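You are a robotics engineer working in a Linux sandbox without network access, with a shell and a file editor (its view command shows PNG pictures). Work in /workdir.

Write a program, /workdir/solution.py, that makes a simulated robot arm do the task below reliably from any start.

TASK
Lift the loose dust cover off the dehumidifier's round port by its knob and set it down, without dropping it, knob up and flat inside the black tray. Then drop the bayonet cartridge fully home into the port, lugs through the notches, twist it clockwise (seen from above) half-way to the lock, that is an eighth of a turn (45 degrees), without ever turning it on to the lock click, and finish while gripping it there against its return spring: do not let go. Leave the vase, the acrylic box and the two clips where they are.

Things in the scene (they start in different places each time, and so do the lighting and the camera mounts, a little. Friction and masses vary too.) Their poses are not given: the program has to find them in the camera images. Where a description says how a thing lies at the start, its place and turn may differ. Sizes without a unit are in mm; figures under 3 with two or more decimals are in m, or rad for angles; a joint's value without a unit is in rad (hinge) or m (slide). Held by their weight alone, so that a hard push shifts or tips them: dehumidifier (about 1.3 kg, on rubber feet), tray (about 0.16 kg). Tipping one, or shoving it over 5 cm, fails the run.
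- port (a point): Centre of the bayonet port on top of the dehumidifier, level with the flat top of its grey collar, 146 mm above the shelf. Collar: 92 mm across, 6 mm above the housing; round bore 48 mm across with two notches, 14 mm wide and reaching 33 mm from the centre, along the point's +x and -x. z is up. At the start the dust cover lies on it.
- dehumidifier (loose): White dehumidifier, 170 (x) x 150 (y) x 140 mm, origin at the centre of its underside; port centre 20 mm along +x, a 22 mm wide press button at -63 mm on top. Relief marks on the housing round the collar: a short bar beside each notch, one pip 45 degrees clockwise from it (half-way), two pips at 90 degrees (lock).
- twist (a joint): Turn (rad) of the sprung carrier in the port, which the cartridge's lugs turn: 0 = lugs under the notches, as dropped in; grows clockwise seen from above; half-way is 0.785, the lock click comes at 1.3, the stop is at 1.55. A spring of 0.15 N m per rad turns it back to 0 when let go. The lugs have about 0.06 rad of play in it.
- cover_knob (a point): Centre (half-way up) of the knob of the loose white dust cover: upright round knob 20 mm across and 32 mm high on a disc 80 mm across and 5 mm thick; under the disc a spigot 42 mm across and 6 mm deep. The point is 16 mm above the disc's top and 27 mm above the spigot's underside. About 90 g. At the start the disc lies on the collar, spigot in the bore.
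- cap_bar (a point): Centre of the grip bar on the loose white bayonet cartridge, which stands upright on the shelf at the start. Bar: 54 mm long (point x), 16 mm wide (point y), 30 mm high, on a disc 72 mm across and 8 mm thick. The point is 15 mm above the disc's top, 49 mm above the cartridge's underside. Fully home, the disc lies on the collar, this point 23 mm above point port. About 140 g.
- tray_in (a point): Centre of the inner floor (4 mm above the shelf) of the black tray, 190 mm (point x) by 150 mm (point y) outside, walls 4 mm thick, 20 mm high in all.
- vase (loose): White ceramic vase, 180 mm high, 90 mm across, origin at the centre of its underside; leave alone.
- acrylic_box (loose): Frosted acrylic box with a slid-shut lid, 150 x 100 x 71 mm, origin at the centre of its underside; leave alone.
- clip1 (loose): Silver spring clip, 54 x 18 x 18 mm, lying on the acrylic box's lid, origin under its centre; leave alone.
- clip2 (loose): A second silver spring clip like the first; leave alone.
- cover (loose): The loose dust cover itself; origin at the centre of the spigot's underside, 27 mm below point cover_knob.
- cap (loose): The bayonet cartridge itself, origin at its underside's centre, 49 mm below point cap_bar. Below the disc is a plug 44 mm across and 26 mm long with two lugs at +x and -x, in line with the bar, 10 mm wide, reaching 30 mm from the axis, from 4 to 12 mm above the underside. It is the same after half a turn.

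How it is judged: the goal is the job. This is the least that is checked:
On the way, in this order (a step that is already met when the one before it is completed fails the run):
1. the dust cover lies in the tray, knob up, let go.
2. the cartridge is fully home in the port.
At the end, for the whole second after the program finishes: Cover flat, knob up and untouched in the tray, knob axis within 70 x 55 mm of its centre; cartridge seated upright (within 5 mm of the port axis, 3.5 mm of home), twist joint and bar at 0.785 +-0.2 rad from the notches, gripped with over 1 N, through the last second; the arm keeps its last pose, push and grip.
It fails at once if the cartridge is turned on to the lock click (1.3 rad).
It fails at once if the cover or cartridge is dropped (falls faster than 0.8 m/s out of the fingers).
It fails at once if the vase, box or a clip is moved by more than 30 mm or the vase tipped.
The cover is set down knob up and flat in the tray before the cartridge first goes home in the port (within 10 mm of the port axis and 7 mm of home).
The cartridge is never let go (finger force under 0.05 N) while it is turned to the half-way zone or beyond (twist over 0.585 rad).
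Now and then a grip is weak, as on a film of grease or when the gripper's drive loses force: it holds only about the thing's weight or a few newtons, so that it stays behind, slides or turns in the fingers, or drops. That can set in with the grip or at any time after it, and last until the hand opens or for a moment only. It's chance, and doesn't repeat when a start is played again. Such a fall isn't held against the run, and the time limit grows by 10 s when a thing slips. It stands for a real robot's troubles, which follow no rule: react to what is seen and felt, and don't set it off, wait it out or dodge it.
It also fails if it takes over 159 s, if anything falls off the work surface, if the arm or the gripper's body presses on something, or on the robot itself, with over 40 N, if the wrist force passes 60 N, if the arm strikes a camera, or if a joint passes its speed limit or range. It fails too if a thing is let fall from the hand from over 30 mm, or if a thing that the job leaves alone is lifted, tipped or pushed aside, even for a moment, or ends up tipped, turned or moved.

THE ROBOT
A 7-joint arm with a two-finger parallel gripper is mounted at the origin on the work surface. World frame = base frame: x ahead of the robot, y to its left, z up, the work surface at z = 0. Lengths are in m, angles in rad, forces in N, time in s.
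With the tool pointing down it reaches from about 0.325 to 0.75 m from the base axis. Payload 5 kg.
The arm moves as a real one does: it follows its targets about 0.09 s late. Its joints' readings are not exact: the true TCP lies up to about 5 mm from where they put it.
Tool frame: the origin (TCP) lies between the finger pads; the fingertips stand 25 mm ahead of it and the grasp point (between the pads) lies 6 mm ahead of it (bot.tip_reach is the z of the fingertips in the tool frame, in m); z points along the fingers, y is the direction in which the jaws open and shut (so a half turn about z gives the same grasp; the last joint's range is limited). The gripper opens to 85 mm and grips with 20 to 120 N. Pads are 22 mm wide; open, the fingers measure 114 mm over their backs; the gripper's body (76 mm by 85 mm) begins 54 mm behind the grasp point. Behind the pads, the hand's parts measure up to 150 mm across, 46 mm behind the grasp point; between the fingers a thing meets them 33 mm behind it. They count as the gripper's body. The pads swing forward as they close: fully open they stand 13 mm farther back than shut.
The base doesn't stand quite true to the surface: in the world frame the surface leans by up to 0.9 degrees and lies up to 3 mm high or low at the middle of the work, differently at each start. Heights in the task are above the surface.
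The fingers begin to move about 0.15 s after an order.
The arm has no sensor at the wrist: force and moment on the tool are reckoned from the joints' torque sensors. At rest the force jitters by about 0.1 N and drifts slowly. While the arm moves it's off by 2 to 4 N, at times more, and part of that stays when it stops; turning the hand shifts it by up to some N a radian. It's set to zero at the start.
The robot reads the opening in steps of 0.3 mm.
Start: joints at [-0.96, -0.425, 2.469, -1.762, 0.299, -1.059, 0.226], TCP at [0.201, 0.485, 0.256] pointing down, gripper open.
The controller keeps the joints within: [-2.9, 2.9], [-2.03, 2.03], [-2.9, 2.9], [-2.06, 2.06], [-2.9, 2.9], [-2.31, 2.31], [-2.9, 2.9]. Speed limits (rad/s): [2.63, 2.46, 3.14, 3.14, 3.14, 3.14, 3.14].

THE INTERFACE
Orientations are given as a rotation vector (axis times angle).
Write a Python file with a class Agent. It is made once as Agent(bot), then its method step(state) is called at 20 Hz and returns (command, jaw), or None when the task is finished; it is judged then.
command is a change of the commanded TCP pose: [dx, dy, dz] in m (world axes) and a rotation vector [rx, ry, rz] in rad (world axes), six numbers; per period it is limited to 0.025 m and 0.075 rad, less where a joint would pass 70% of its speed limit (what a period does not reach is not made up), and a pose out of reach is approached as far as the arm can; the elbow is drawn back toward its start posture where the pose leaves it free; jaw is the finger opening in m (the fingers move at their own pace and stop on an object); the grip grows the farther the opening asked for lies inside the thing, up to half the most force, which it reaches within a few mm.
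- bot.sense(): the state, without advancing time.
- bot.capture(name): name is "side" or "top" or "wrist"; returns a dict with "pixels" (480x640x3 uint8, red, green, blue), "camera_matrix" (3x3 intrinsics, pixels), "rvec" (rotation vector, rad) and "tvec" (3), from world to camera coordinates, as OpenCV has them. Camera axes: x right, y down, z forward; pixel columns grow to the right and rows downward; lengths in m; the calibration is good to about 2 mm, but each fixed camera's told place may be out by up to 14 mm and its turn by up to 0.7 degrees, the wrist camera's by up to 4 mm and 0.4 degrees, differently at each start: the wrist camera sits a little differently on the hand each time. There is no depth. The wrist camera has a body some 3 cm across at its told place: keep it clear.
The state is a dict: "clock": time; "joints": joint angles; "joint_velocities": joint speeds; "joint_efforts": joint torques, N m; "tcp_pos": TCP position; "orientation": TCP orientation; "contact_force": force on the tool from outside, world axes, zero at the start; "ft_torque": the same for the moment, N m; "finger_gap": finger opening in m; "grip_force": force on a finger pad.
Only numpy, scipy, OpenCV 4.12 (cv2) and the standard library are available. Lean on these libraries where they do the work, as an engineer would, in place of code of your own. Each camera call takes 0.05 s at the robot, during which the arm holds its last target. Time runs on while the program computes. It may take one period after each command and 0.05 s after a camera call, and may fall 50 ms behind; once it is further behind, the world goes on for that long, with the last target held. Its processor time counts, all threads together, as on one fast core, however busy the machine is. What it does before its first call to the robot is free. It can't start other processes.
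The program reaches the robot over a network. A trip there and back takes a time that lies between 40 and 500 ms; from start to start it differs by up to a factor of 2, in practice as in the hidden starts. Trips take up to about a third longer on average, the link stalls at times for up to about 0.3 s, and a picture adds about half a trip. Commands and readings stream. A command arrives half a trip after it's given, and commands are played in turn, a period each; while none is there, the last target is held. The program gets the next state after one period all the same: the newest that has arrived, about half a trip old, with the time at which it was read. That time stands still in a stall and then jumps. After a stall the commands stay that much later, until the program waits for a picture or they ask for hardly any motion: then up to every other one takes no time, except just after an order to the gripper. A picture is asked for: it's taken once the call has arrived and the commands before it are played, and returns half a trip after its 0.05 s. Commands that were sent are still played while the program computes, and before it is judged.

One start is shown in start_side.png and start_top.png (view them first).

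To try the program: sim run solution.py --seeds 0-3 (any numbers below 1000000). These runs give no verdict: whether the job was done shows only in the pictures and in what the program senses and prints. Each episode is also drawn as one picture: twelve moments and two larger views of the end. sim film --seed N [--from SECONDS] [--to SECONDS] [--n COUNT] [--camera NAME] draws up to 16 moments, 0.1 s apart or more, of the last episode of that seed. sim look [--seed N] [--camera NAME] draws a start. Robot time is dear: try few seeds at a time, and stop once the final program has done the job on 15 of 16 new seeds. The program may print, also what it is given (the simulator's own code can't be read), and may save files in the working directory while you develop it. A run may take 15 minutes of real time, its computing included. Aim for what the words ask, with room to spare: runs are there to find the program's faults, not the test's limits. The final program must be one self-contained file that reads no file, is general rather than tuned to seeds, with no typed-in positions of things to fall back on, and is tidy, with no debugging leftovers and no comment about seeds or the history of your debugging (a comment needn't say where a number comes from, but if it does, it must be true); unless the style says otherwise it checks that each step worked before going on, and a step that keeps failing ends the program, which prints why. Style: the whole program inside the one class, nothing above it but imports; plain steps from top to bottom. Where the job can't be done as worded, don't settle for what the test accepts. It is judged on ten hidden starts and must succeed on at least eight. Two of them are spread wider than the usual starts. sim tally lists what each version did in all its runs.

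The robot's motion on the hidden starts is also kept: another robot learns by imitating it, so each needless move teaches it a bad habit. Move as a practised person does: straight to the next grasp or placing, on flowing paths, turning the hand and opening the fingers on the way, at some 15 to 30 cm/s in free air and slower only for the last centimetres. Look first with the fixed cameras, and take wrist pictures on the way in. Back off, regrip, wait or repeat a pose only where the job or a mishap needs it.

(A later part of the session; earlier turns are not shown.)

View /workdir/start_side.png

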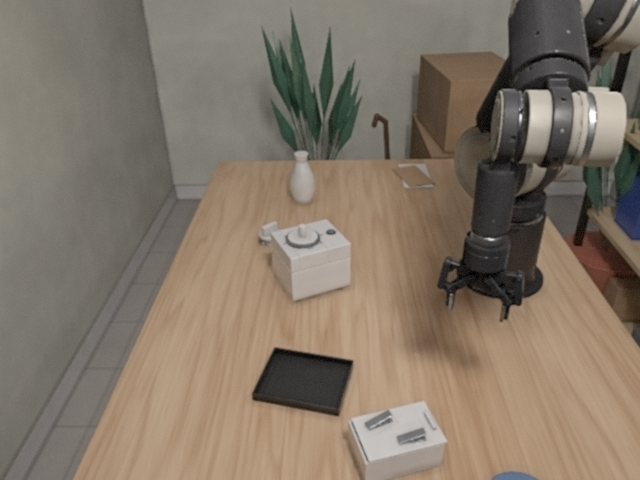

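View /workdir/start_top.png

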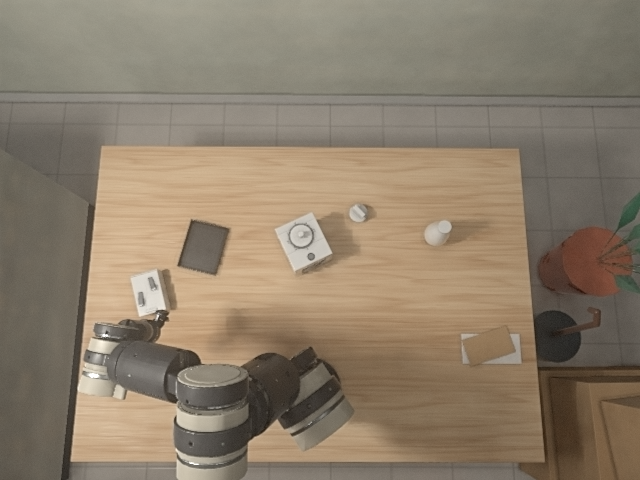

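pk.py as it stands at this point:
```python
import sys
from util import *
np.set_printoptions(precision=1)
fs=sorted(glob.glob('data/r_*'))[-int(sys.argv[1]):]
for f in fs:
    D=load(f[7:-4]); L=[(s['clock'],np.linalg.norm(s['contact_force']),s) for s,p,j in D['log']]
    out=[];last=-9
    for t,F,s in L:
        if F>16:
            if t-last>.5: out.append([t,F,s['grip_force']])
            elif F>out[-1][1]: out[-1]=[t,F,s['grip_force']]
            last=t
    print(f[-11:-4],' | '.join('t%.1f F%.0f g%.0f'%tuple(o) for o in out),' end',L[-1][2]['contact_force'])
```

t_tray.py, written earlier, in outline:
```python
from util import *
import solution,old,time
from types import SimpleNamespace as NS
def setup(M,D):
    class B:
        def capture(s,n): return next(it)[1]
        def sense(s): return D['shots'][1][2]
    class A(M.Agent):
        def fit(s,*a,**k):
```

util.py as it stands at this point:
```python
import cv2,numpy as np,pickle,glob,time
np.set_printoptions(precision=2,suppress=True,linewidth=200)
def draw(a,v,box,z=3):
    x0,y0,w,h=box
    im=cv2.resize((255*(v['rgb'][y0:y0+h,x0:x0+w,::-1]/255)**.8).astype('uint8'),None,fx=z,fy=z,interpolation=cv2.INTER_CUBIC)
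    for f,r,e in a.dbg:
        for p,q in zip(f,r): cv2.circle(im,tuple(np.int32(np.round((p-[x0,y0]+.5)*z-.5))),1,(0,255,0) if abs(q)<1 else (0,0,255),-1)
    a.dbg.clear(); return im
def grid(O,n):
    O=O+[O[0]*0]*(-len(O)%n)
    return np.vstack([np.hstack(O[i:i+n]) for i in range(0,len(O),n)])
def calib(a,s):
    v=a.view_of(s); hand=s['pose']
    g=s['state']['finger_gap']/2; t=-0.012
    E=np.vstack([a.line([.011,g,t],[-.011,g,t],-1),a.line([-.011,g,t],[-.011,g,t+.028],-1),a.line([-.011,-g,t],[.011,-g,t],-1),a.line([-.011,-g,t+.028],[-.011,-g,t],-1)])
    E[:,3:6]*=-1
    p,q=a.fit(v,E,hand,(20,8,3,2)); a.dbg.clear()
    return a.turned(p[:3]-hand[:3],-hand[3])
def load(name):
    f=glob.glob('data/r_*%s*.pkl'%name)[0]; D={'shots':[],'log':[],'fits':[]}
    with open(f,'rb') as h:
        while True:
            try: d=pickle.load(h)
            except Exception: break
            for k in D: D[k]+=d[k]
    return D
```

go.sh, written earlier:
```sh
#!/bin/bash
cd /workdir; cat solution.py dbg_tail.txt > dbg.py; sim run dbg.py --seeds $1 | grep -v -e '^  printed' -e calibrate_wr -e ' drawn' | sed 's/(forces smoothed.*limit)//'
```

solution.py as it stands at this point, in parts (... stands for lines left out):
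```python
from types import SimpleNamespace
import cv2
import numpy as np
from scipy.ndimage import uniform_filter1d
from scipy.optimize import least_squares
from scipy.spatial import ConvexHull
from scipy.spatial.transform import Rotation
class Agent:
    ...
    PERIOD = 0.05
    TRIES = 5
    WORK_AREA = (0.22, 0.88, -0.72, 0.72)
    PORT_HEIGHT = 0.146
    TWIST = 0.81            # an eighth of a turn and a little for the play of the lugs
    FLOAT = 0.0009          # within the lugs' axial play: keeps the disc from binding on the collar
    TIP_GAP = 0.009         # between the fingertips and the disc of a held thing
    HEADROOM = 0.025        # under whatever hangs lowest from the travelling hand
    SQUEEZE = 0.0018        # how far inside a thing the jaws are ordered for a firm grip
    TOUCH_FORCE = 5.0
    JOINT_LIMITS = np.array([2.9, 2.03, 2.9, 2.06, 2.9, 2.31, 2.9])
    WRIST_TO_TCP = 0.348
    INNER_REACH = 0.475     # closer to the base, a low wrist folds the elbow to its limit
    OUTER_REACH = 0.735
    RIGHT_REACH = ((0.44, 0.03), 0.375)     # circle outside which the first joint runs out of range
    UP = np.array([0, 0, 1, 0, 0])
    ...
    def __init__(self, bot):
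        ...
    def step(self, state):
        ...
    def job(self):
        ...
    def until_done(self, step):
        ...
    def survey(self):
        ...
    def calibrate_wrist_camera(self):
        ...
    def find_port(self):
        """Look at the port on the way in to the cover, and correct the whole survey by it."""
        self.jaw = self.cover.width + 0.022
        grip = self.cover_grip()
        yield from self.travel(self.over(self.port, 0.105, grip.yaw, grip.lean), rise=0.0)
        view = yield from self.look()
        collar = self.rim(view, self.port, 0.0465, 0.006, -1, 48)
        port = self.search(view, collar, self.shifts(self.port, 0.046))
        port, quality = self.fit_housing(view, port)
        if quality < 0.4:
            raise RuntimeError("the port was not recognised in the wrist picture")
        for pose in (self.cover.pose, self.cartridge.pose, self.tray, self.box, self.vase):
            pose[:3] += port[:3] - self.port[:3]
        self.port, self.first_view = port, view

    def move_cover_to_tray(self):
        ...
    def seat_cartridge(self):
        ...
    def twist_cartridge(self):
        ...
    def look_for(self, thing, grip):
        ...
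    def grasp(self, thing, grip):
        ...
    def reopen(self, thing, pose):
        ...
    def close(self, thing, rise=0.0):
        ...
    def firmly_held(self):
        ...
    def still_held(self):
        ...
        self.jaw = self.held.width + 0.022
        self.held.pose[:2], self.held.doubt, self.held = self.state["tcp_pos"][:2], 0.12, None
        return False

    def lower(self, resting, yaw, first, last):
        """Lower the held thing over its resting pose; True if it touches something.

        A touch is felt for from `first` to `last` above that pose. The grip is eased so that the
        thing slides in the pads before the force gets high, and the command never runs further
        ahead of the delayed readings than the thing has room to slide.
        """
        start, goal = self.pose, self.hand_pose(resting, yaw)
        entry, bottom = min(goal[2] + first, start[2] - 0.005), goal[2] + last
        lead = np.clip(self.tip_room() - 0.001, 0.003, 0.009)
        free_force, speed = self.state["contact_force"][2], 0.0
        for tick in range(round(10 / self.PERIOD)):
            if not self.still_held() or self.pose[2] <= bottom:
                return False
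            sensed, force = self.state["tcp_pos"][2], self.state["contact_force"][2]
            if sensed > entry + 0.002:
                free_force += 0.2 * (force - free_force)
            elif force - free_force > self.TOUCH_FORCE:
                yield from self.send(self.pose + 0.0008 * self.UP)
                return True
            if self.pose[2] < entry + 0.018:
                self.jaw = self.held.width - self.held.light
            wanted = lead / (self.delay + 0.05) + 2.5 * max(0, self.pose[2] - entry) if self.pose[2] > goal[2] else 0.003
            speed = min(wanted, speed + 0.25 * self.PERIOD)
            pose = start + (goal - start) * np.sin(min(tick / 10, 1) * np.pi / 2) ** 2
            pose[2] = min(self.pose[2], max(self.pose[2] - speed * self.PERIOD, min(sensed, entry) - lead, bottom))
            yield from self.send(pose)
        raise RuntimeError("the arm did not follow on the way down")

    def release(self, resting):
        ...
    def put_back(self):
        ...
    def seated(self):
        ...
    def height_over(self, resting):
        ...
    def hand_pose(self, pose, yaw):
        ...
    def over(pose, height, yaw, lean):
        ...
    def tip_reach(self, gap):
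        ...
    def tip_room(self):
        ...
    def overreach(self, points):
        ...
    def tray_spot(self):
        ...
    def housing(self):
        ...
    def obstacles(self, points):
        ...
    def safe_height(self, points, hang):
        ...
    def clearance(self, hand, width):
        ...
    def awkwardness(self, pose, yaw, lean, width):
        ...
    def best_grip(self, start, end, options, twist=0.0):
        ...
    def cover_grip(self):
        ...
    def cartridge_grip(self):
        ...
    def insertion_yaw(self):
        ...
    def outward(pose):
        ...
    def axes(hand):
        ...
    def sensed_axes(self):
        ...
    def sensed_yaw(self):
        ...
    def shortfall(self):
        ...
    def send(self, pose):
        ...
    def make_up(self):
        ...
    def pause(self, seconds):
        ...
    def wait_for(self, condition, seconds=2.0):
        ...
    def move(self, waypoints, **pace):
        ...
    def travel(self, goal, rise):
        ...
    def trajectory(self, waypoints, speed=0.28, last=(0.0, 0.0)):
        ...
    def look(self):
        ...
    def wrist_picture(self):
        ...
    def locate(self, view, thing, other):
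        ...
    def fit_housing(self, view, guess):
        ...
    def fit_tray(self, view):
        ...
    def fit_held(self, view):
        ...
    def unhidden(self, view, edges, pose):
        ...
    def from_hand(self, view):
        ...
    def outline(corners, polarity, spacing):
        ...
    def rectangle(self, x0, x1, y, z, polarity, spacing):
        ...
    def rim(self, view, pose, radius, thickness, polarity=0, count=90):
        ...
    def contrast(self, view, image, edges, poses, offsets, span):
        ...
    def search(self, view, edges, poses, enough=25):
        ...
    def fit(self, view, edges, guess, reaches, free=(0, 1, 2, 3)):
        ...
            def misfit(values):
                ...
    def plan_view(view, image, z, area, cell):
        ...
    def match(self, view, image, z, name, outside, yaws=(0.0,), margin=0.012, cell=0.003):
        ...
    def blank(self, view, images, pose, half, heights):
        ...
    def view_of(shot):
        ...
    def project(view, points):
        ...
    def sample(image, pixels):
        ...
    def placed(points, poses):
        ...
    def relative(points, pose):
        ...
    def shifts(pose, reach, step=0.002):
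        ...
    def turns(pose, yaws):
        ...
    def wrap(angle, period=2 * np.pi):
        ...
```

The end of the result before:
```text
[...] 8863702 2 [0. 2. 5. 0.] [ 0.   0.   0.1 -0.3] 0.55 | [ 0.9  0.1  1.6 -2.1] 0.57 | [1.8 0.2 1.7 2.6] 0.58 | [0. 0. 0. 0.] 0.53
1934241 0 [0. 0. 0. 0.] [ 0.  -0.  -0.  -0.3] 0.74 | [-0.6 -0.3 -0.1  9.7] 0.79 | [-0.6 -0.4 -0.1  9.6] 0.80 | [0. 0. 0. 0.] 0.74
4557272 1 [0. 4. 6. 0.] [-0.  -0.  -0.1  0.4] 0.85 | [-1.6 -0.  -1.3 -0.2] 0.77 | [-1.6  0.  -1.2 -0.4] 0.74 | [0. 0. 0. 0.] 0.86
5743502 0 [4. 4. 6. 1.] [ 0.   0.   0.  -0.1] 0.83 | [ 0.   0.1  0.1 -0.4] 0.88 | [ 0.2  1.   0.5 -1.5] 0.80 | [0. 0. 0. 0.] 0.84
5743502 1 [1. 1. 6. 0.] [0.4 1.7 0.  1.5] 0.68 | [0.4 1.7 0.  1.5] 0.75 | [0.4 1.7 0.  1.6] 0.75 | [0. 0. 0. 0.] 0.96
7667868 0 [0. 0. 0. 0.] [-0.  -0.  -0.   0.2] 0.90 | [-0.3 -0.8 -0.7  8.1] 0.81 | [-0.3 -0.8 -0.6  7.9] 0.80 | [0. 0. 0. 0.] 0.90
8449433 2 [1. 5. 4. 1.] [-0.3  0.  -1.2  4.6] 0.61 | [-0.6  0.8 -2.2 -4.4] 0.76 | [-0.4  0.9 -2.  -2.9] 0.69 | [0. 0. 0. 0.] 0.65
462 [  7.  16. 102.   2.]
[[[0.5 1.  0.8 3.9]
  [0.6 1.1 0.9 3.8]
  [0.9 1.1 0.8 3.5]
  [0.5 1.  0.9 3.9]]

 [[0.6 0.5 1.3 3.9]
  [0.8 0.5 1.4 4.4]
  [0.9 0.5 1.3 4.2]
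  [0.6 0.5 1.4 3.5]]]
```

```bash
cd /workdir && python3 - <<'E'
s=open('solution.py').read()
def rep(a,b):
    global s
    assert s.count(a)==1,a
    s=s.replace(a,b)
rep('''            if sensed > entry + 0.002:
                free_force += 0.2 * (force - free_force)
            elif force - free_force > self.TOUCH_FORCE:
                yield from self.send(self.pose + 0.0008 * self.UP)
                return True
''','''            early = sensed > entry + 0.002
            if force - free_force > self.TOUCH_FORCE * (2 if early else 1):
                yield from self.send(self.pose + (0.004 if early else 0.0008) * self.UP)
                return True
            if early:
                free_force += 0.2 * np.clip(force - free_force, -2, 2)
''')
rep("A touch is felt for from `first` to `last` above that pose.","A touch is expected from `first` to `last` above that pose.")
open('solution.py','w').write(s)
E
./go.sh 400-402,406; python3 pk.py 4
```

View /workdir/pics/film_63_407.png

```text
seed 400: ran (30.59 s, 0.5 s of it while the program computed)
  peaks : {'wrist_N': 18.23, 'joint_speed': 0.41}
    data/r_1799223359196824162
      5.4 fit_housing [ 539.4  -60.9  148.3 -145.7] d [ 0.4  1.1  2.3 28.9] q 0.90 err [-0.4 -2.2 -1.2 -1.4  2.  -3.6]
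      5.4 locate [539.  -61.2 153.7   0. ] d [-0.4 -0.3  0.4  0. ] q 1.00 err [-0.4 -2.2 -1.2 -1.4  2.  -3.6]
      close 7.5 True 28.3 N 18.8 mm room 15 lean -0.15 q -2.40 -0.50 2.58 -1.85 0.49 -0.79 -0.92
      11.1 fit_tray [ 532.3 -413.8    7.7 -227.8] d [  6.7   1.1  10.4 -13.2] q 1.00 err [-1.6 -1.3 -1.9 -0.9  3.7 -1.6]
      11.1 fit_tray [ 532.3 -413.7    7.7 -228.5] d [ -0.5   1.2   1.4 -13.9] q 0.99 err [-1.6 -1.3 -1.9 -0.9  3.7 -1.6]
      11.1 fit_tray [ 532.3 -413.8    7.6 -228.6] d [  3.1  -2.4  -7.7 -14.1] q 0.99 err [-1.6 -1.3 -1.9 -0.9  3.7 -1.6]
      11.1 fit_held [  1.6   0.  -33.7   0. ] d [0.3 0.  2.9 0. ] q 1.00 err [-1.6 -1.3 -1.9 -0.9  3.7 -1.6]
      lower 11.1-13.3 True touch at 0.3 cmd -1.1 dF [ 0.3  2.  16.7] grip 8.1 delay 0.60
      17.9 locate [590.7 193.3  37.    0. ] d [ 0.2 -0.7  0.7  0. ] q 0.92 err [-0.5 -0.1 -1.7 -3.   1.3  1.1]
      17.9 locate [ 590.7  193.3   37.  1349. ] d [ 0.   0.   0.  22.5] q 0.74 err [-0.5 -0.1 -1.7 -3.   1.3  1.1]
      close 20.0 True 30.7 N 15.4 mm room 86 lean 0.00 q -2.07 -0.98 2.55 -1.48 0.65 -0.87 2.06
      23.2 fit_housing [ 538.6  -60.3  149.4 -146.3] d [-0.9  0.6  1.1 -0.6] q 0.92 err [-0.  -1.1  0.   1.1 -0.9 -2. ]
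      23.2 fit_held [  1.1  -0.3 -34.8   0. ] d [ 0.1 -0.3  0.   0. ] q 0.91 err [-0.  -1.1  0.   1.1 -0.9 -2. ]
      lower 23.2-25.9 False touch at 9.1 cmd 1.2 dF [-0.5  0.8  0.1] grip 9.5 delay 0.60
      close 26.8 True 28.4 N 15.4 mm room 19 lean 0.00 q -2.39 -0.54 2.63 -1.77 0.32 -0.92 0.26
      29.1 fit_housing [ 539.1  -59.6  149.7 -147. ] d [ 0.6  0.7  0.3 -0.7] q 0.92 err [-0.  -0.7 -0.4 -0.9  0.2 -0.1]
    Done: the cover is in the tray and the cartridge is held half-way to the lock.
seed 401: ran (30.82 s, 0.46 s of it while the program computed)
  peaks : {'wrist_N': 17.37, 'joint_speed': 0.47}
    data/r_1799223359038367372
      5.0 fit_housing [489.3 -54.8 144.4 429.3] d [ 0.3 -1.8 -1.6 -7. ] q 0.89 err [-0.3 -1.9 -0.7 -1.5  1.1 -3.4]
      5.0 locate [489.  -55.6 148.7   0. ] d [-0.3 -0.8 -0.7  0. ] q 0.99 err [-0.3 -1.9 -0.7 -1.5  1.1 -3.4]
      close 7.0 True 25.8 N 19.2 mm room 15 lean 0.00 q -2.24 -0.47 2.52 -1.96 0.37 -0.82 -0.75
      10.1 fit_tray [589.2 365.   -1.3 212.9] d [-0.3 -0.2  5.3 -1.6] q 0.38 err [-0.8 -1.  -3.4 -4.3  2.2  0.7]
      10.1 fit_tray [586.  364.1   9.3 211.2] d [-3.5  2.5  6.9 36.6] q 1.00 err [-0.8 -1.  -3.4 -4.3  2.2  0.7]
      10.1 fit_tray [586.  364.1   9.3 211.1] d [ 0.1 -1.1 -2.1 -3.4] q 1.00 err [-0.8 -1.  -3.4 -4.3  2.2  0.7]
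      10.1 fit_held [ -0.2   0.2 -32.9   0. ] d [0.8 0.2 1.7 0. ] q 0.88 err [-0.8 -1.  -3.4 -4.3  2.2  0.7]
      lower 10.1-12.1 True touch at 0.1 cmd -0.9 dF [-2.5  3.1 16.3] grip 7.9 delay 0.54
      17.1 locate [ 353.1 -373.5   26.8    0. ] d [ 0.8 -0.7 -5.6  0. ] q 0.87 err [-0.9 -1.  -1.  -1.   2.7 -1.8]
      17.1 locate [ 353.1 -373.5   26.8 1562.7] d [ 0.   0.   0.  26.8] q 0.53 err [-0.9 -1.  -1.  -1.   2.7 -1.8]
      close 19.3 True 21.0 N 15.7 mm room 59 lean 0.12 q -2.90 -0.90 2.43 -1.99 0.90 -0.54 -2.61
      22.4 fit_housing [490.  -54.4 145.5 431.8] d [0.7 0.4 1.1 2.5] q 0.95 err [-0.3 -1.4 -1.7 -5.8  3.  -0.6]
      22.4 fit_held [ -3.1  -0.2 -32.9   0. ] d [-0.2 -0.2 -1.1  0. ] q 0.92 err [-0.3 -1.4 -1.7 -5.8  3.  -0.6]
      lower 22.4-25.8 False touch at 6.6 cmd 1.2 dF [1.3 0.1 0.6] grip 9.9 delay 0.54
      close 26.7 True 30.9 N 15.4 mm room 16 lean 0.12 q -2.21 -0.65 2.39 -1.80 0.48 -1.02 -0.46
      29.3 fit_housing [489.9 -54.1 146.4 427.9] d [-0.1  0.3  0.8 -4. ] q 0.78 err [-0.1 -0.4 -0.7 -2.3  1.   0.3]
    Done: the cover is in the tray and the cartridge is held half-way to the lock.
seed 402: ran (30.02 s, 0.46 s of it while the program computed)
  peaks : {'wrist_N': 24.98, 'joint_speed': 0.41}
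    data/r_1799223358991334301
      5.1 fit_housing [ 463.7  -77.9  147.7 -227. ] d [-0.3  2.1  1.7 17.4] q 0.88 err [-0.2 -1.7 -0.4 -0.9  0.6 -3.4]
      5.1 locate [463.  -77.9 152.2   0. ] d [-0.7  0.  -0.4  0. ] q 0.96 err [-0.2 -1.7 -0.4 -0.9  0.6 -3.4]
      close 7.0 True 20.2 N 19.2 mm room 15 lean 0.03 q -2.20 -0.47 2.41 -2.01 0.42 -0.85 -0.16
      9.6 fit_tray [ 574.3 -336.5   -3.4  126.1] d [-1.  -0.6 -0.   6.1] q 0.69 err [-3.7 -1.8 -6.6 -2.8 12.3 -1.9]
      9.6 fit_tray [ 578.6 -337.3    6.   124.9] d [-0.2 -1.4  0.4  4.9] q 0.56 err [-3.7 -1.8 -6.6 -2.8 12.3 -1.9]
      9.6 fit_tray [ 573.5 -339.    13.5  125. ] d [ 1.8  0.5 -1.2  5. ] q 0.96 err [-3.7 -1.8 -6.6 -2.8 12.3 -1.9]
      9.6 fit_held [  0.   -0.1 -33.    0. ] d [ 0.4 -0.1  1.6  0. ] q 0.87 err [-3.7 -1.8 -6.6 -2.8 12.3 -1.9]
      lower 9.6-11.7 True touch at -0.8 cmd -1.6 dF [-0.8  2.5  8.3] grip 7.5 delay 0.51
      16.6 locate [423.4 342.2  29.    0. ] d [ 0.8 -1.9 -6.7  0. ] q 0.92 err [-0.   0.2 -0.8 -1.2 -0.8  0.9]
      16.6 locate [ 423.4  342.2   29.  1728.7] d [ 0.   0.   0.  18.3] q 0.71 err [-0.   0.2 -0.8 -1.2 -0.8  0.9]
      close 18.7 True 31.8 N 15.4 mm room 56 lean 0.03 q -1.64 -0.83 2.67 -1.78 0.54 -0.68 -1.00
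      22.4 fit_housing [ 463.7  -77.4  146.4 -231.6] d [ 0.   0.4 -1.2 -4.7] q 0.80 err [ 0.1 -1.2 -0.3 -1.3 -0.2 -1.1]
      22.4 fit_held [ -1.6  -0.3 -32.3   0. ] d [-0.2 -0.3 -0.5  0. ] q 0.91 err [ 0.1 -1.2 -0.3 -1.3 -0.2 -1.1]
      lower 22.4-25.6 False touch at 6.7 cmd 1.2 dF [ 2.1 -0.6  0.2] grip 10.1 delay 0.51
      close 26.4 True 26.8 N 15.4 mm room 16 lean 0.03 q -2.14 -0.69 2.13 -1.95 0.74 -0.96 -0.15
      28.5 fit_housing [ 464.8  -77.3  149.9 -226.4] d [1.1 0.1 3.4 5.3] q 0.70 err [-0.2 -0.4  0.1  0.6  0.4 -1.7]
    Done: the cover is in the tray and the cartridge is held half-way to the lock.
seed 406: ran (29.53 s, 0.36 s of it while the program computed)
  peaks : {'wrist_N': 17.01, 'joint_speed': 0.32}
    data/r_1799223359189067405
      5.2 fit_housing [509.   -7.3 148.5  -9. ] d [ 0.   0.7  2.5 -9. ] q 0.93 err [-0.2 -1.7 -0.6 -1.5  1.1 -3.2]
      5.2 locate [509.1  -7.3 154.1   0. ] d [0.1 0.  0.6 0. ] q 1.00 err [-0.2 -1.7 -0.6 -1.5  1.1 -3.2]
      close 7.2 True 25.1 N 18.8 mm room 17 lean 0.00 q -2.18 -0.50 2.53 -1.89 0.37 -0.86 -0.66
      9.8 fit_tray [ 440.3  199.2   -3.3 -127.4] d [-0.9 -1.1 -0.8  7.1] q 0.71 err [-0.4 -0.9 -1.1 -2.8  0.9  0. ]
      9.8 fit_tray [ 436.   199.6    9.4 -126.4] d [-1.6 -0.7  2.8  8.1] q 1.00 err [-0.4 -0.9 -1.1 -2.8  0.9  0. ]
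      9.8 fit_tray [ 436.   199.6    9.4 -126.4] d [ 2.  -0.7 -6.1  8.1] q 1.00 err [-0.4 -0.9 -1.1 -2.8  0.9  0. ]
      9.8 fit_held [ -0.7   0.1 -34.1   0. ] d [0.3 0.1 2.6 0. ] q 0.96 err [-0.4 -0.9 -1.1 -2.8  0.9  0. ]
      lower 9.8-11.9 True touch at 0.4 cmd -1.2 dF [-2.5 -0.7 16.4] grip 8.0 delay 0.62
      16.8 locate [ 451.8 -296.6   33.1    0. ] d [-1.2 -0.2 -3.5  0. ] q 0.91 err [-0.8 -1.6 -0.6 -1.3  0.9 -2.4]
      16.8 locate [ 451.8 -296.6   33.1 2102.2] d [ 0.   0.   0.  42.7] q 0.46 err [-0.8 -1.6 -0.6 -1.3  0.9 -2.4]
      close 19.0 True 21.0 N 15.7 mm room 57 lean 0.00 q -2.83 -0.91 2.47 -1.79 0.81 -0.74 0.25
      22.0 fit_housing [508.4  -7.1 148.2 -10.1] d [-0.6  0.3 -0.4 -1.1] q 0.98 err [ 0.1  0.6 -0.2  0.2 -0.3  1.2]
      22.0 fit_held [  0.3  -0.4 -35.5   0. ] d [-0.7 -0.4 -0.7  0. ] q 0.85 err [ 0.1  0.6 -0.2  0.2 -0.3  1.2]
      lower 22.0-24.7 False touch at 8.6 cmd 1.2 dF [ 0.4 -0.1 -0.2] grip 9.8 delay 0.62
      close 25.7 True 30.2 N 15.4 mm room 20 lean 0.00 q -2.13 -0.53 2.45 -1.89 0.43 -0.88 0.11
      28.0 fit_housing [508.8  -6.3 149.  -10.9] d [ 0.4  0.8  0.9 -0.8] q 0.87 err [ 0.  -0.5 -0.5 -1.7  0.1 -0.1]
    Done: the cover is in the tray and the cartridge is held half-way to the lock.
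4 run
1334301 t12.1 F22 g9 | t26.1 F25 g13  end [3.1 6.5 5.6]
8367372 t12.4 F19 g8  end [ 3.2 -3.4  1.9]
9067405 t12.4 F16 g9  end [ 2.2  1.5 -0.7]
6824162 t13.9 F20 g9 | t27.4 F18 g43  end [-4.7  0.9  0.8]
```

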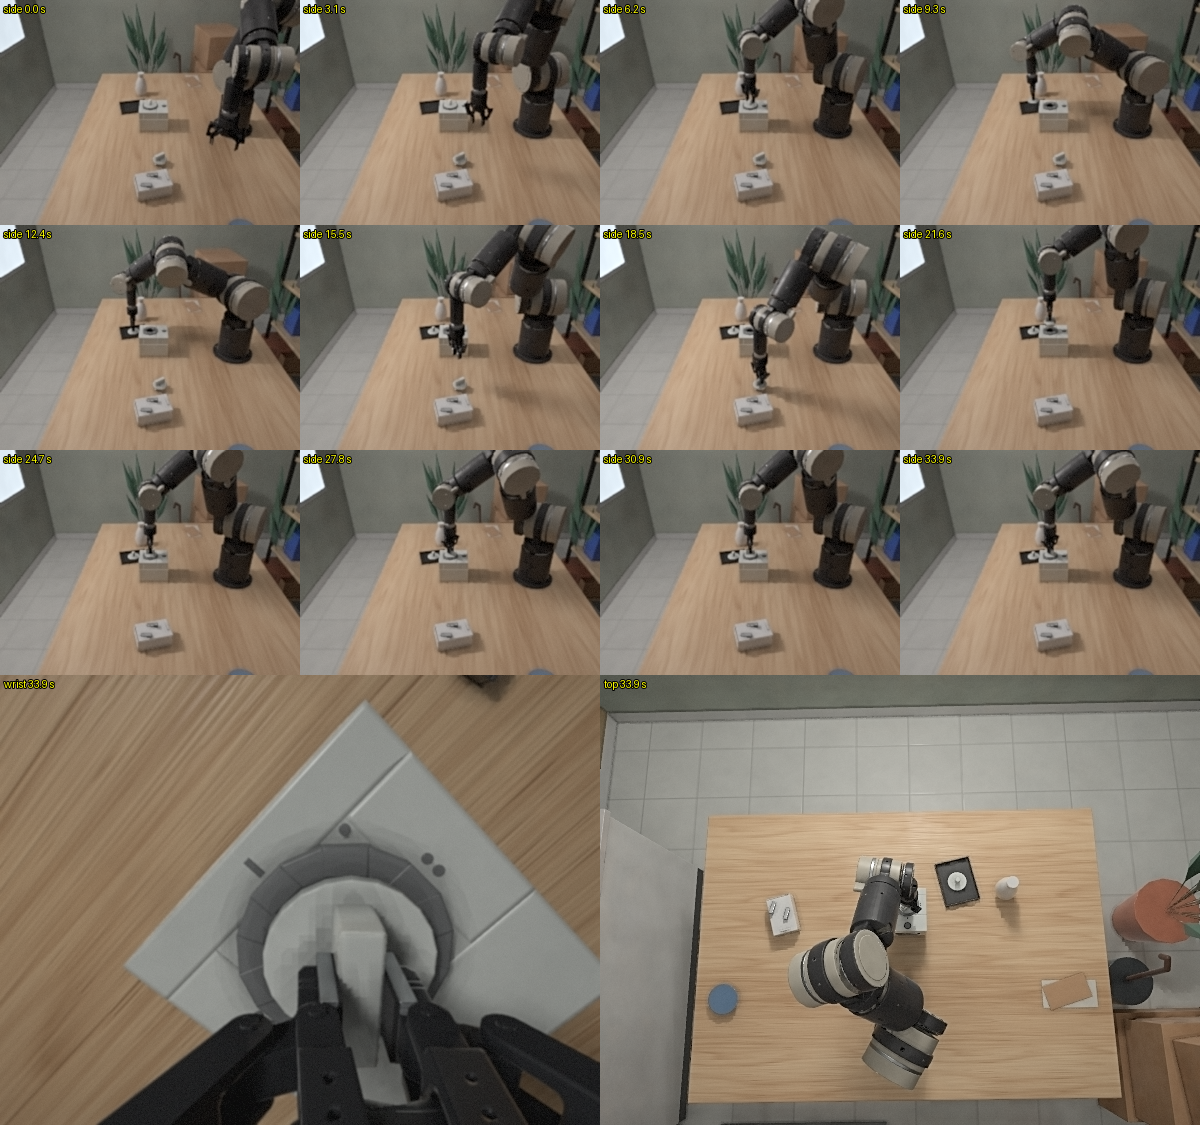

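```bash
cd /workdir && cat > t_loc.py <<'E'
from t_tray import *
rng=np.random.default_rng(1); n=0
for f in sorted(glob.glob('data/r_*'))[-30:]:
    D=load(f[7:-4]); F=D['fits']
    H=[x for x in F if x[0]=='fit_housing']; Lc=[x for x in F if x[0]=='locate']
    if len(H)<2: continue
    a=setup(solution,D); out=[]; sv=a.port.copy(); a.jaw=.042
    v=view_at(a,D,H[0]); ref=a.fit_housing(v,H[0][6])[0]
    for k in range(8):
        g=ref+rng.uniform(-1,1,4)*[.025,.025,.007,.09]
        p=a.search(v,a.rim(v,g,.0465,.006,-1,48),a.shifts(g,.046)); p,q=a.fit_housing(v,p)
        if np.linalg.norm((p-ref)[:3])>.0015 or abs(p-ref)[3]>.02 or q<.6: out.append('port %s %s %.2f'%((g-ref)*1000,(p-ref)*1000,q))
    bar=[x for x in Lc if abs(x[6][3])>1e-6]
    if bar:
      T=bar[0]; v=view_at(a,D,T); c=T[6]; a.jaw=[j for s,p,j in D['log'] if s['clock']<=T[1]][-1]; a.cover.pose=a.tray.copy()
      for k in range(8):
        a.port=ref.copy(); a.port[2]=c[2]+.112+rng.uniform(-.011,.011); a.cartridge.pose=c+rng.uniform(-1,1,4)*[.02,.02,0,1]; a.cartridge.pose[2]=a.port[2]-.112; a.cartridge.doubt=.03; a.F.clear()
        ok=a.locate(v,a.cartridge,a.cover); d=a.cartridge.pose-c; d[3]=a.wrap(d[3],np.pi)
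        if not ok or np.linalg.norm(d[:3])>.002 or abs(d[3])>.04: out.append('cart dz %.0f %s %s %s'%((a.port[2]-.112-c[2])*1000,ok,d*1000,np.array([x[1] for x in a.F])*100))
    n+=1
    for o in out: print(f[-11:-4],o)
print(n)
E
python3 t_loc.py
```

```text
8195698 port [12.5 10.3 -4.4 58.8] [-2.4 -8.1 -9.6 86. ] 0.38
28
```

```bash
cd /workdir && python3 - <<'E'
s=open('solution.py').read()
def rep(a,b):
    global s
    assert s.count(a)==1,a
    s=s.replace(a,b)
rep("""        port, quality = self.fit_housing(view, port)
""","""        port, quality = max((self.fit_housing(view, port + [0, 0, 0, turn]) for turn in (-0.06, 0, 0.06)), key=lambda fit: fit[1])
""")
open('solution.py','w').write(s)
E
awk 'length>130{print FILENAME": "FNR": "length}' solution.py; sim run solution.py --seeds 500-507
```

```text
seed 500: ran (30.43 s, 0.32 s of it while the program computed)
  peaks (forces smoothed over 0.04 s; joint_speed as a share of its limit): {'wrist_N': 19.3, 'joint_speed': 0.29}
  printed:
    Done: the cover is in the tray and the cartridge is held half-way to the lock.
seed 501: ran (30.3 s, 0.29 s of it while the program computed)
  peaks (forces smoothed over 0.04 s; joint_speed as a share of its limit): {'wrist_N': 18.77, 'joint_speed': 0.36}
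  printed:
    Done: the cover is in the tray and the cartridge is held half-way to the lock.
seed 502: ran (29.85 s, 0.41 s of it while the program computed)
  peaks (forces smoothed over 0.04 s; joint_speed as a share of its limit): {'wrist_N': 17.42, 'joint_speed': 0.31}
  printed:
    Done: the cover is in the tray and the cartridge is held half-way to the lock.
seed 503: ran (32.69 s, 0.34 s of it while the program computed)
  peaks (forces smoothed over 0.04 s; joint_speed as a share of its limit): {'wrist_N': 19.22, 'joint_speed': 0.43}
  printed:
    Done: the cover is in the tray and the cartridge is held half-way to the lock.
seed 504: ran (29.97 s, 0.33 s of it while the program computed)
  peaks (forces smoothed over 0.04 s; joint_speed as a share of its limit): {'wrist_N': 19.19, 'joint_speed': 0.35}
  printed:
    Done: the cover is in the tray and the cartridge is held half-way to the lock.
seed 505: ran (31.5 s, 0.38 s of it while the program computed)
  peaks (forces smoothed over 0.04 s; joint_speed as a share of its limit): {'wrist_N': 19.37, 'joint_speed': 0.34}
  printed:
    27.3 s: the grip gave way against the spring
    Done: the cover is in the tray and the cartridge is held half-way to the lock.
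seed 506: ran (27.97 s, 0.47 s of it while the program computed)
  peaks (forces smoothed over 0.04 s; joint_speed as a share of its limit): {'wrist_N': 17.56, 'joint_speed': 0.32}
  printed:
    Done: the cover is in the tray and the cartridge is held half-way to the lock.
seed 507: ran (30.69 s, 0.26 s of it while the program computed)
  peaks (forces smoothed over 0.04 s; joint_speed as a share of its limit): {'wrist_N': 16.16, 'joint_speed': 0.38}
  printed:
    Done: the cover is in the tray and the cartridge is held half-way to the lock.
seed 500 drawn, picture: /workdir/pics/film_79_500.png
seed 501 drawn, picture: /workdir/pics/film_79_501.png
seed 502 drawn, picture: /workdir/pics/film_79_502.png
seed 503 drawn, picture: /workdir/pics/film_79_503.png
seed 504 drawn, picture: /workdir/pics/film_79_504.png
seed 505 drawn, picture: /workdir/pics/film_79_505.png
seed 506 drawn, picture: /workdir/pics/film_79_506.png
seed 507 drawn, picture: /workdir/pics/film_79_507.png
8 run
```

```bash
cd /workdir && sim run solution.py --seeds 508-515 | grep -v drawn | sed 's/(forces smoothed.*limit)//'; python3 - <<'E'
from util import *
for k,r in enumerate((range(500,508),range(508,516))):
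    O=[]
    for s in r:
        im=cv2.imread(sorted(glob.glob(f'pics/film_*_{s}.png'))[-1])[675:].copy()
        im=np.hstack([im[50:400,100:560],im[100:450,640:1140]]); cv2.putText(im,str(s),(5,30),0,1,(0,0,255),2); O.append(im)
    cv2.imwrite(f'm{k+2}.png',grid(O,2))
E
```

View /workdir/m2.png

View /workdir/m3.png

```text
seed 508: ran (28.67 s, 0.36 s of it while the program computed)
  peaks : {'wrist_N': 16.92, 'joint_speed': 0.32}
  printed:
    Done: the cover is in the tray and the cartridge is held half-way to the lock.
seed 509: ran (25.44 s, 0.32 s of it while the program computed)
  peaks : {'wrist_N': 15.98, 'joint_speed': 0.31}
  printed:
    Done: the cover is in the tray and the cartridge is held half-way to the lock.
seed 510: ran (28.37 s, 0.4 s of it while the program computed)
  peaks : {'wrist_N': 18.32, 'joint_speed': 0.31}
  printed:
    Done: the cover is in the tray and the cartridge is held half-way to the lock.
seed 511: ran (28.62 s, 0.39 s of it while the program computed)
  peaks : {'wrist_N': 30.21, 'joint_speed': 0.41}
  printed:
    Done: the cover is in the tray and the cartridge is held half-way to the lock.
seed 512: ran (30.97 s, 0.45 s of it while the program computed)
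  peaks : {'wrist_N': 17.19, 'joint_speed': 0.34}
  printed:
    Done: the cover is in the tray and the cartridge is held half-way to the lock.
seed 513: ran (29.94 s, 0.28 s of it while the program computed)
  peaks : {'wrist_N': 18.21, 'joint_speed': 0.32}
  printed:
    Done: the cover is in the tray and the cartridge is held half-way to the lock.
seed 514: ran (29.95 s, 0.33 s of it while the program computed)
  peaks : {'wrist_N': 18.17, 'joint_speed': 0.38}
  printed:
    Done: the cover is in the tray and the cartridge is held half-way to the lock.
seed 515: ran (27.07 s, 0.4 s of it while the program computed)
  peaks : {'wrist_N': 14.76, 'joint_speed': 0.32}
  printed:
    Done: the cover is in the tray and the cartridge is held half-way to the lock.
8 run
```

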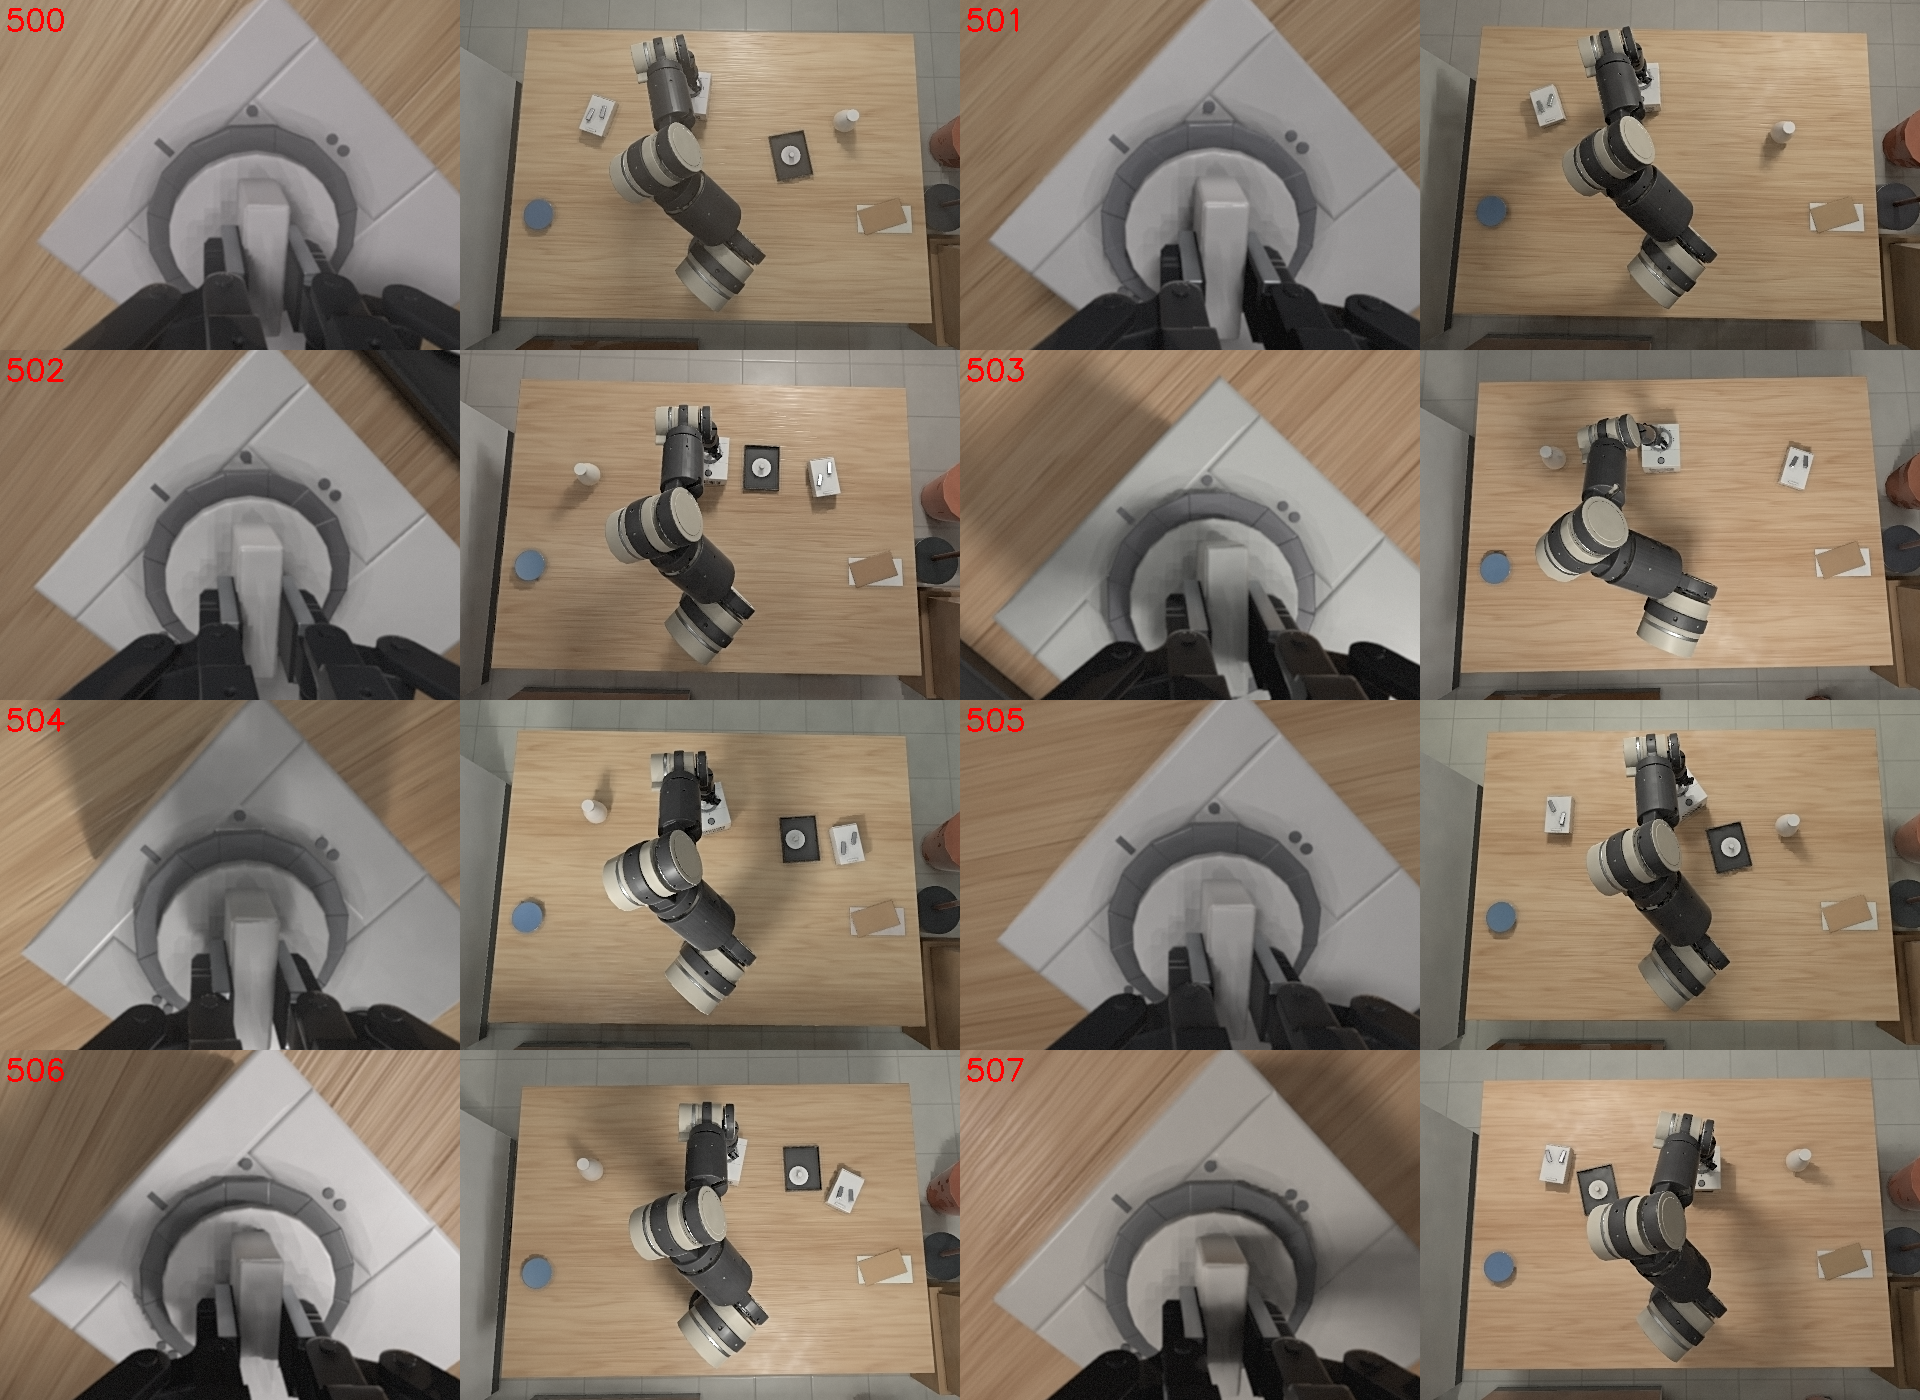

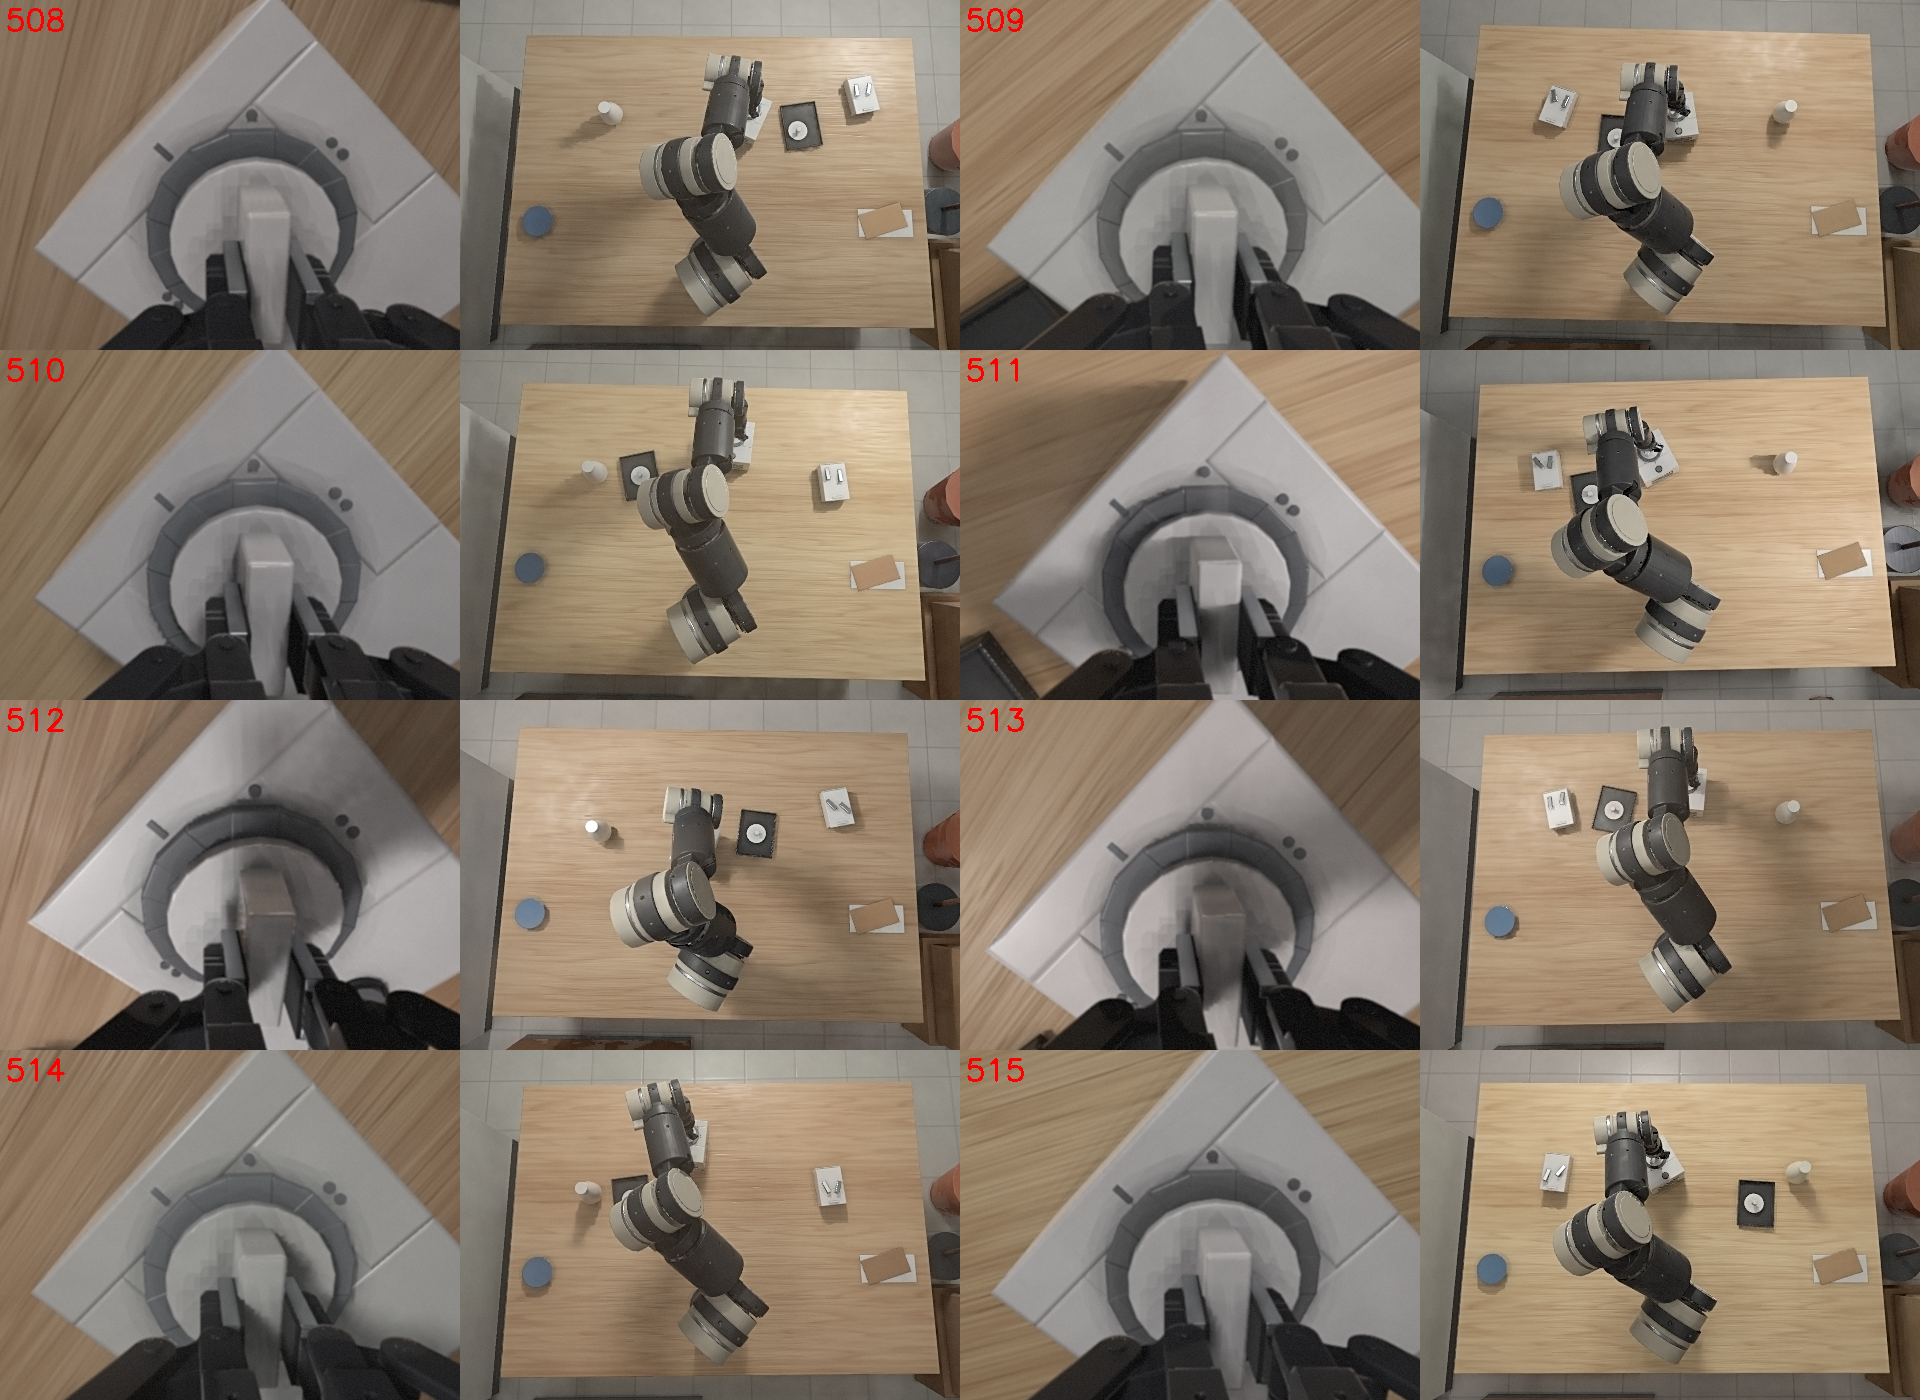

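```bash
cd /workdir && python3 - <<'E'
from util import *
O=[]
for s in (501,503,514):
    im=cv2.imread(sorted(glob.glob(f'pics/film_*_{s}.png'))[-1])[450:675,900:]
    im=cv2.resize(im[40:210,80:260],None,fx=3.5,fy=3.5,interpolation=cv2.INTER_CUBIC); cv2.putText(im,str(s),(5,30),0,1,(0,0,255),2); O.append(im)
cv2.imwrite('m.png',grid(O,3))
E
sim tally | tail -8; grep -n -i -e seed -e 'open(' -e pickle -e 'print(' solution.py; sed -n 1,12p solution.py; wc -l solution.py; python3 -m pyflakes solution.py 2>&1 | head
```

View /workdir/m.png

```text
version 12, dbg.py: 4 runs, on seeds 17,45,118,134; peak wrist force 63 N, highest fall 0 mm, largest shift of a thing to be left alone 0 mm
version 13, dbg.py: 12 runs, on seeds 45,118,134,180,200-207; peak wrist force 27 N, highest fall 2 mm, largest shift of a thing to be left alone 0 mm
version 14, exp.py: 1 runs, on seeds 5; peak wrist force 31 N, highest fall 0 mm, largest shift of a thing to be left alone 0 mm
version 15, dbg.py: 7 runs, on seeds 300-303,400-402; peak wrist force 60 N, highest fall 2 mm, largest shift of a thing to be left alone 0 mm
version 16, solution.py: 8 runs, on seeds 400-407; peak wrist force 62 N, highest fall 1 mm, largest shift of a thing to be left alone 0 mm
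version 17, exp.py: 1 runs, on seeds 406; peak wrist force 41 N, highest fall 0 mm, largest shift of a thing to be left alone 0 mm
version 18, dbg.py: 4 runs, on seeds 400-402,406; peak wrist force 25 N, highest fall 0 mm, largest shift of a thing to be left alone 0 mm
version 19, solution.py as it stands: 16 runs, on seeds 500-515; peak wrist force 30 N, highest fall 1 mm, largest shift of a thing to be left alone 0 mm
56:            print("Stopped:", reason)
66:        print("Done: the cover is in the tray and the cartridge is held half-way to the lock.")
74:            print(f"{self.state['clock']:.1f} s: {trouble}")
237:        yield from self.reopen(cartridge, untwisted)
262:            yield from self.reopen(thing, goal)
266:    def reopen(self, thing, pose):
from types import SimpleNamespace

import cv2
import numpy as np
from scipy.ndimage import uniform_filter1d
from scipy.optimize import least_squares
from scipy.spatial import ConvexHull
from scipy.spatial.transform import Rotation


class Agent:
    """Moves the dust cover to the tray, seats the cartridge and holds it half-way to the lock.
768 solution.py
```

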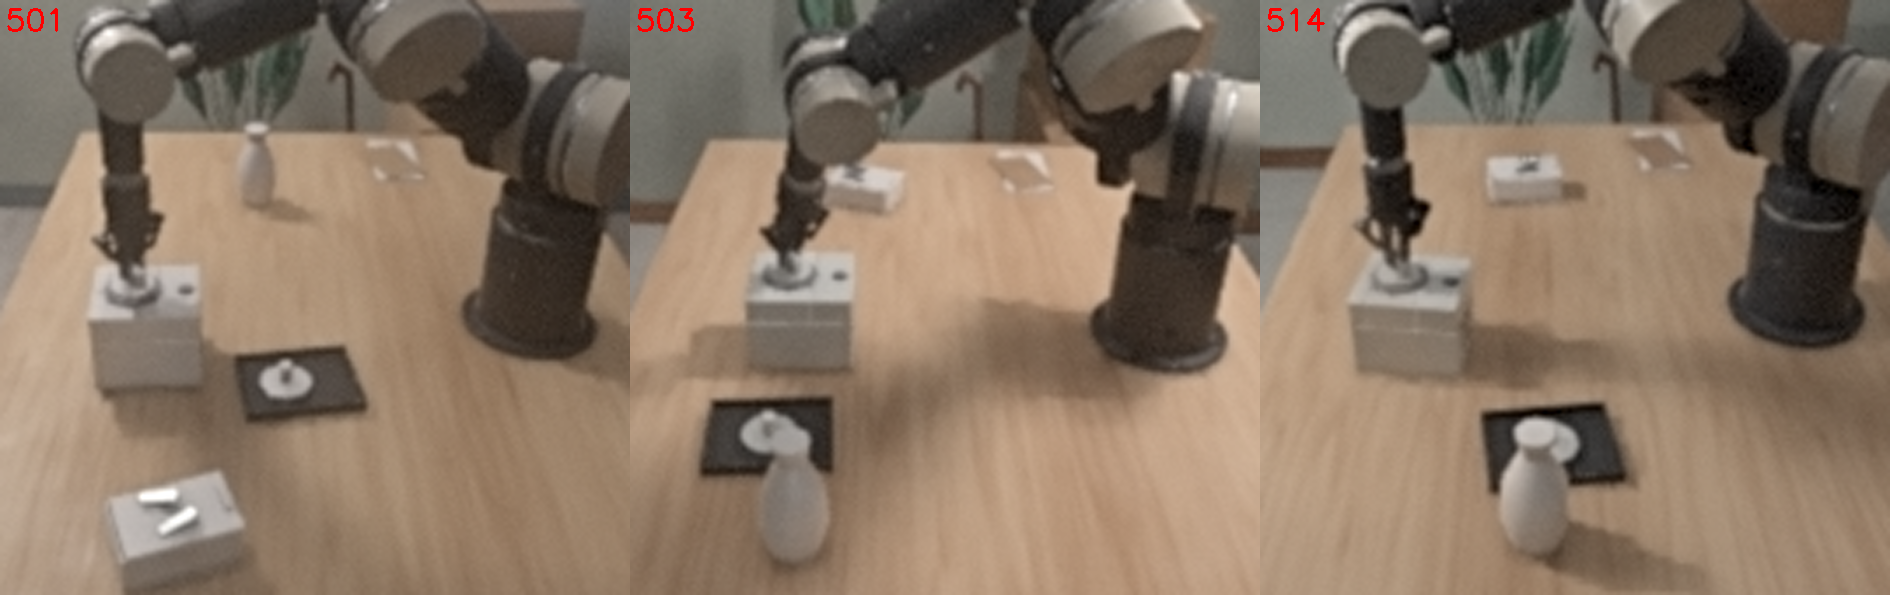

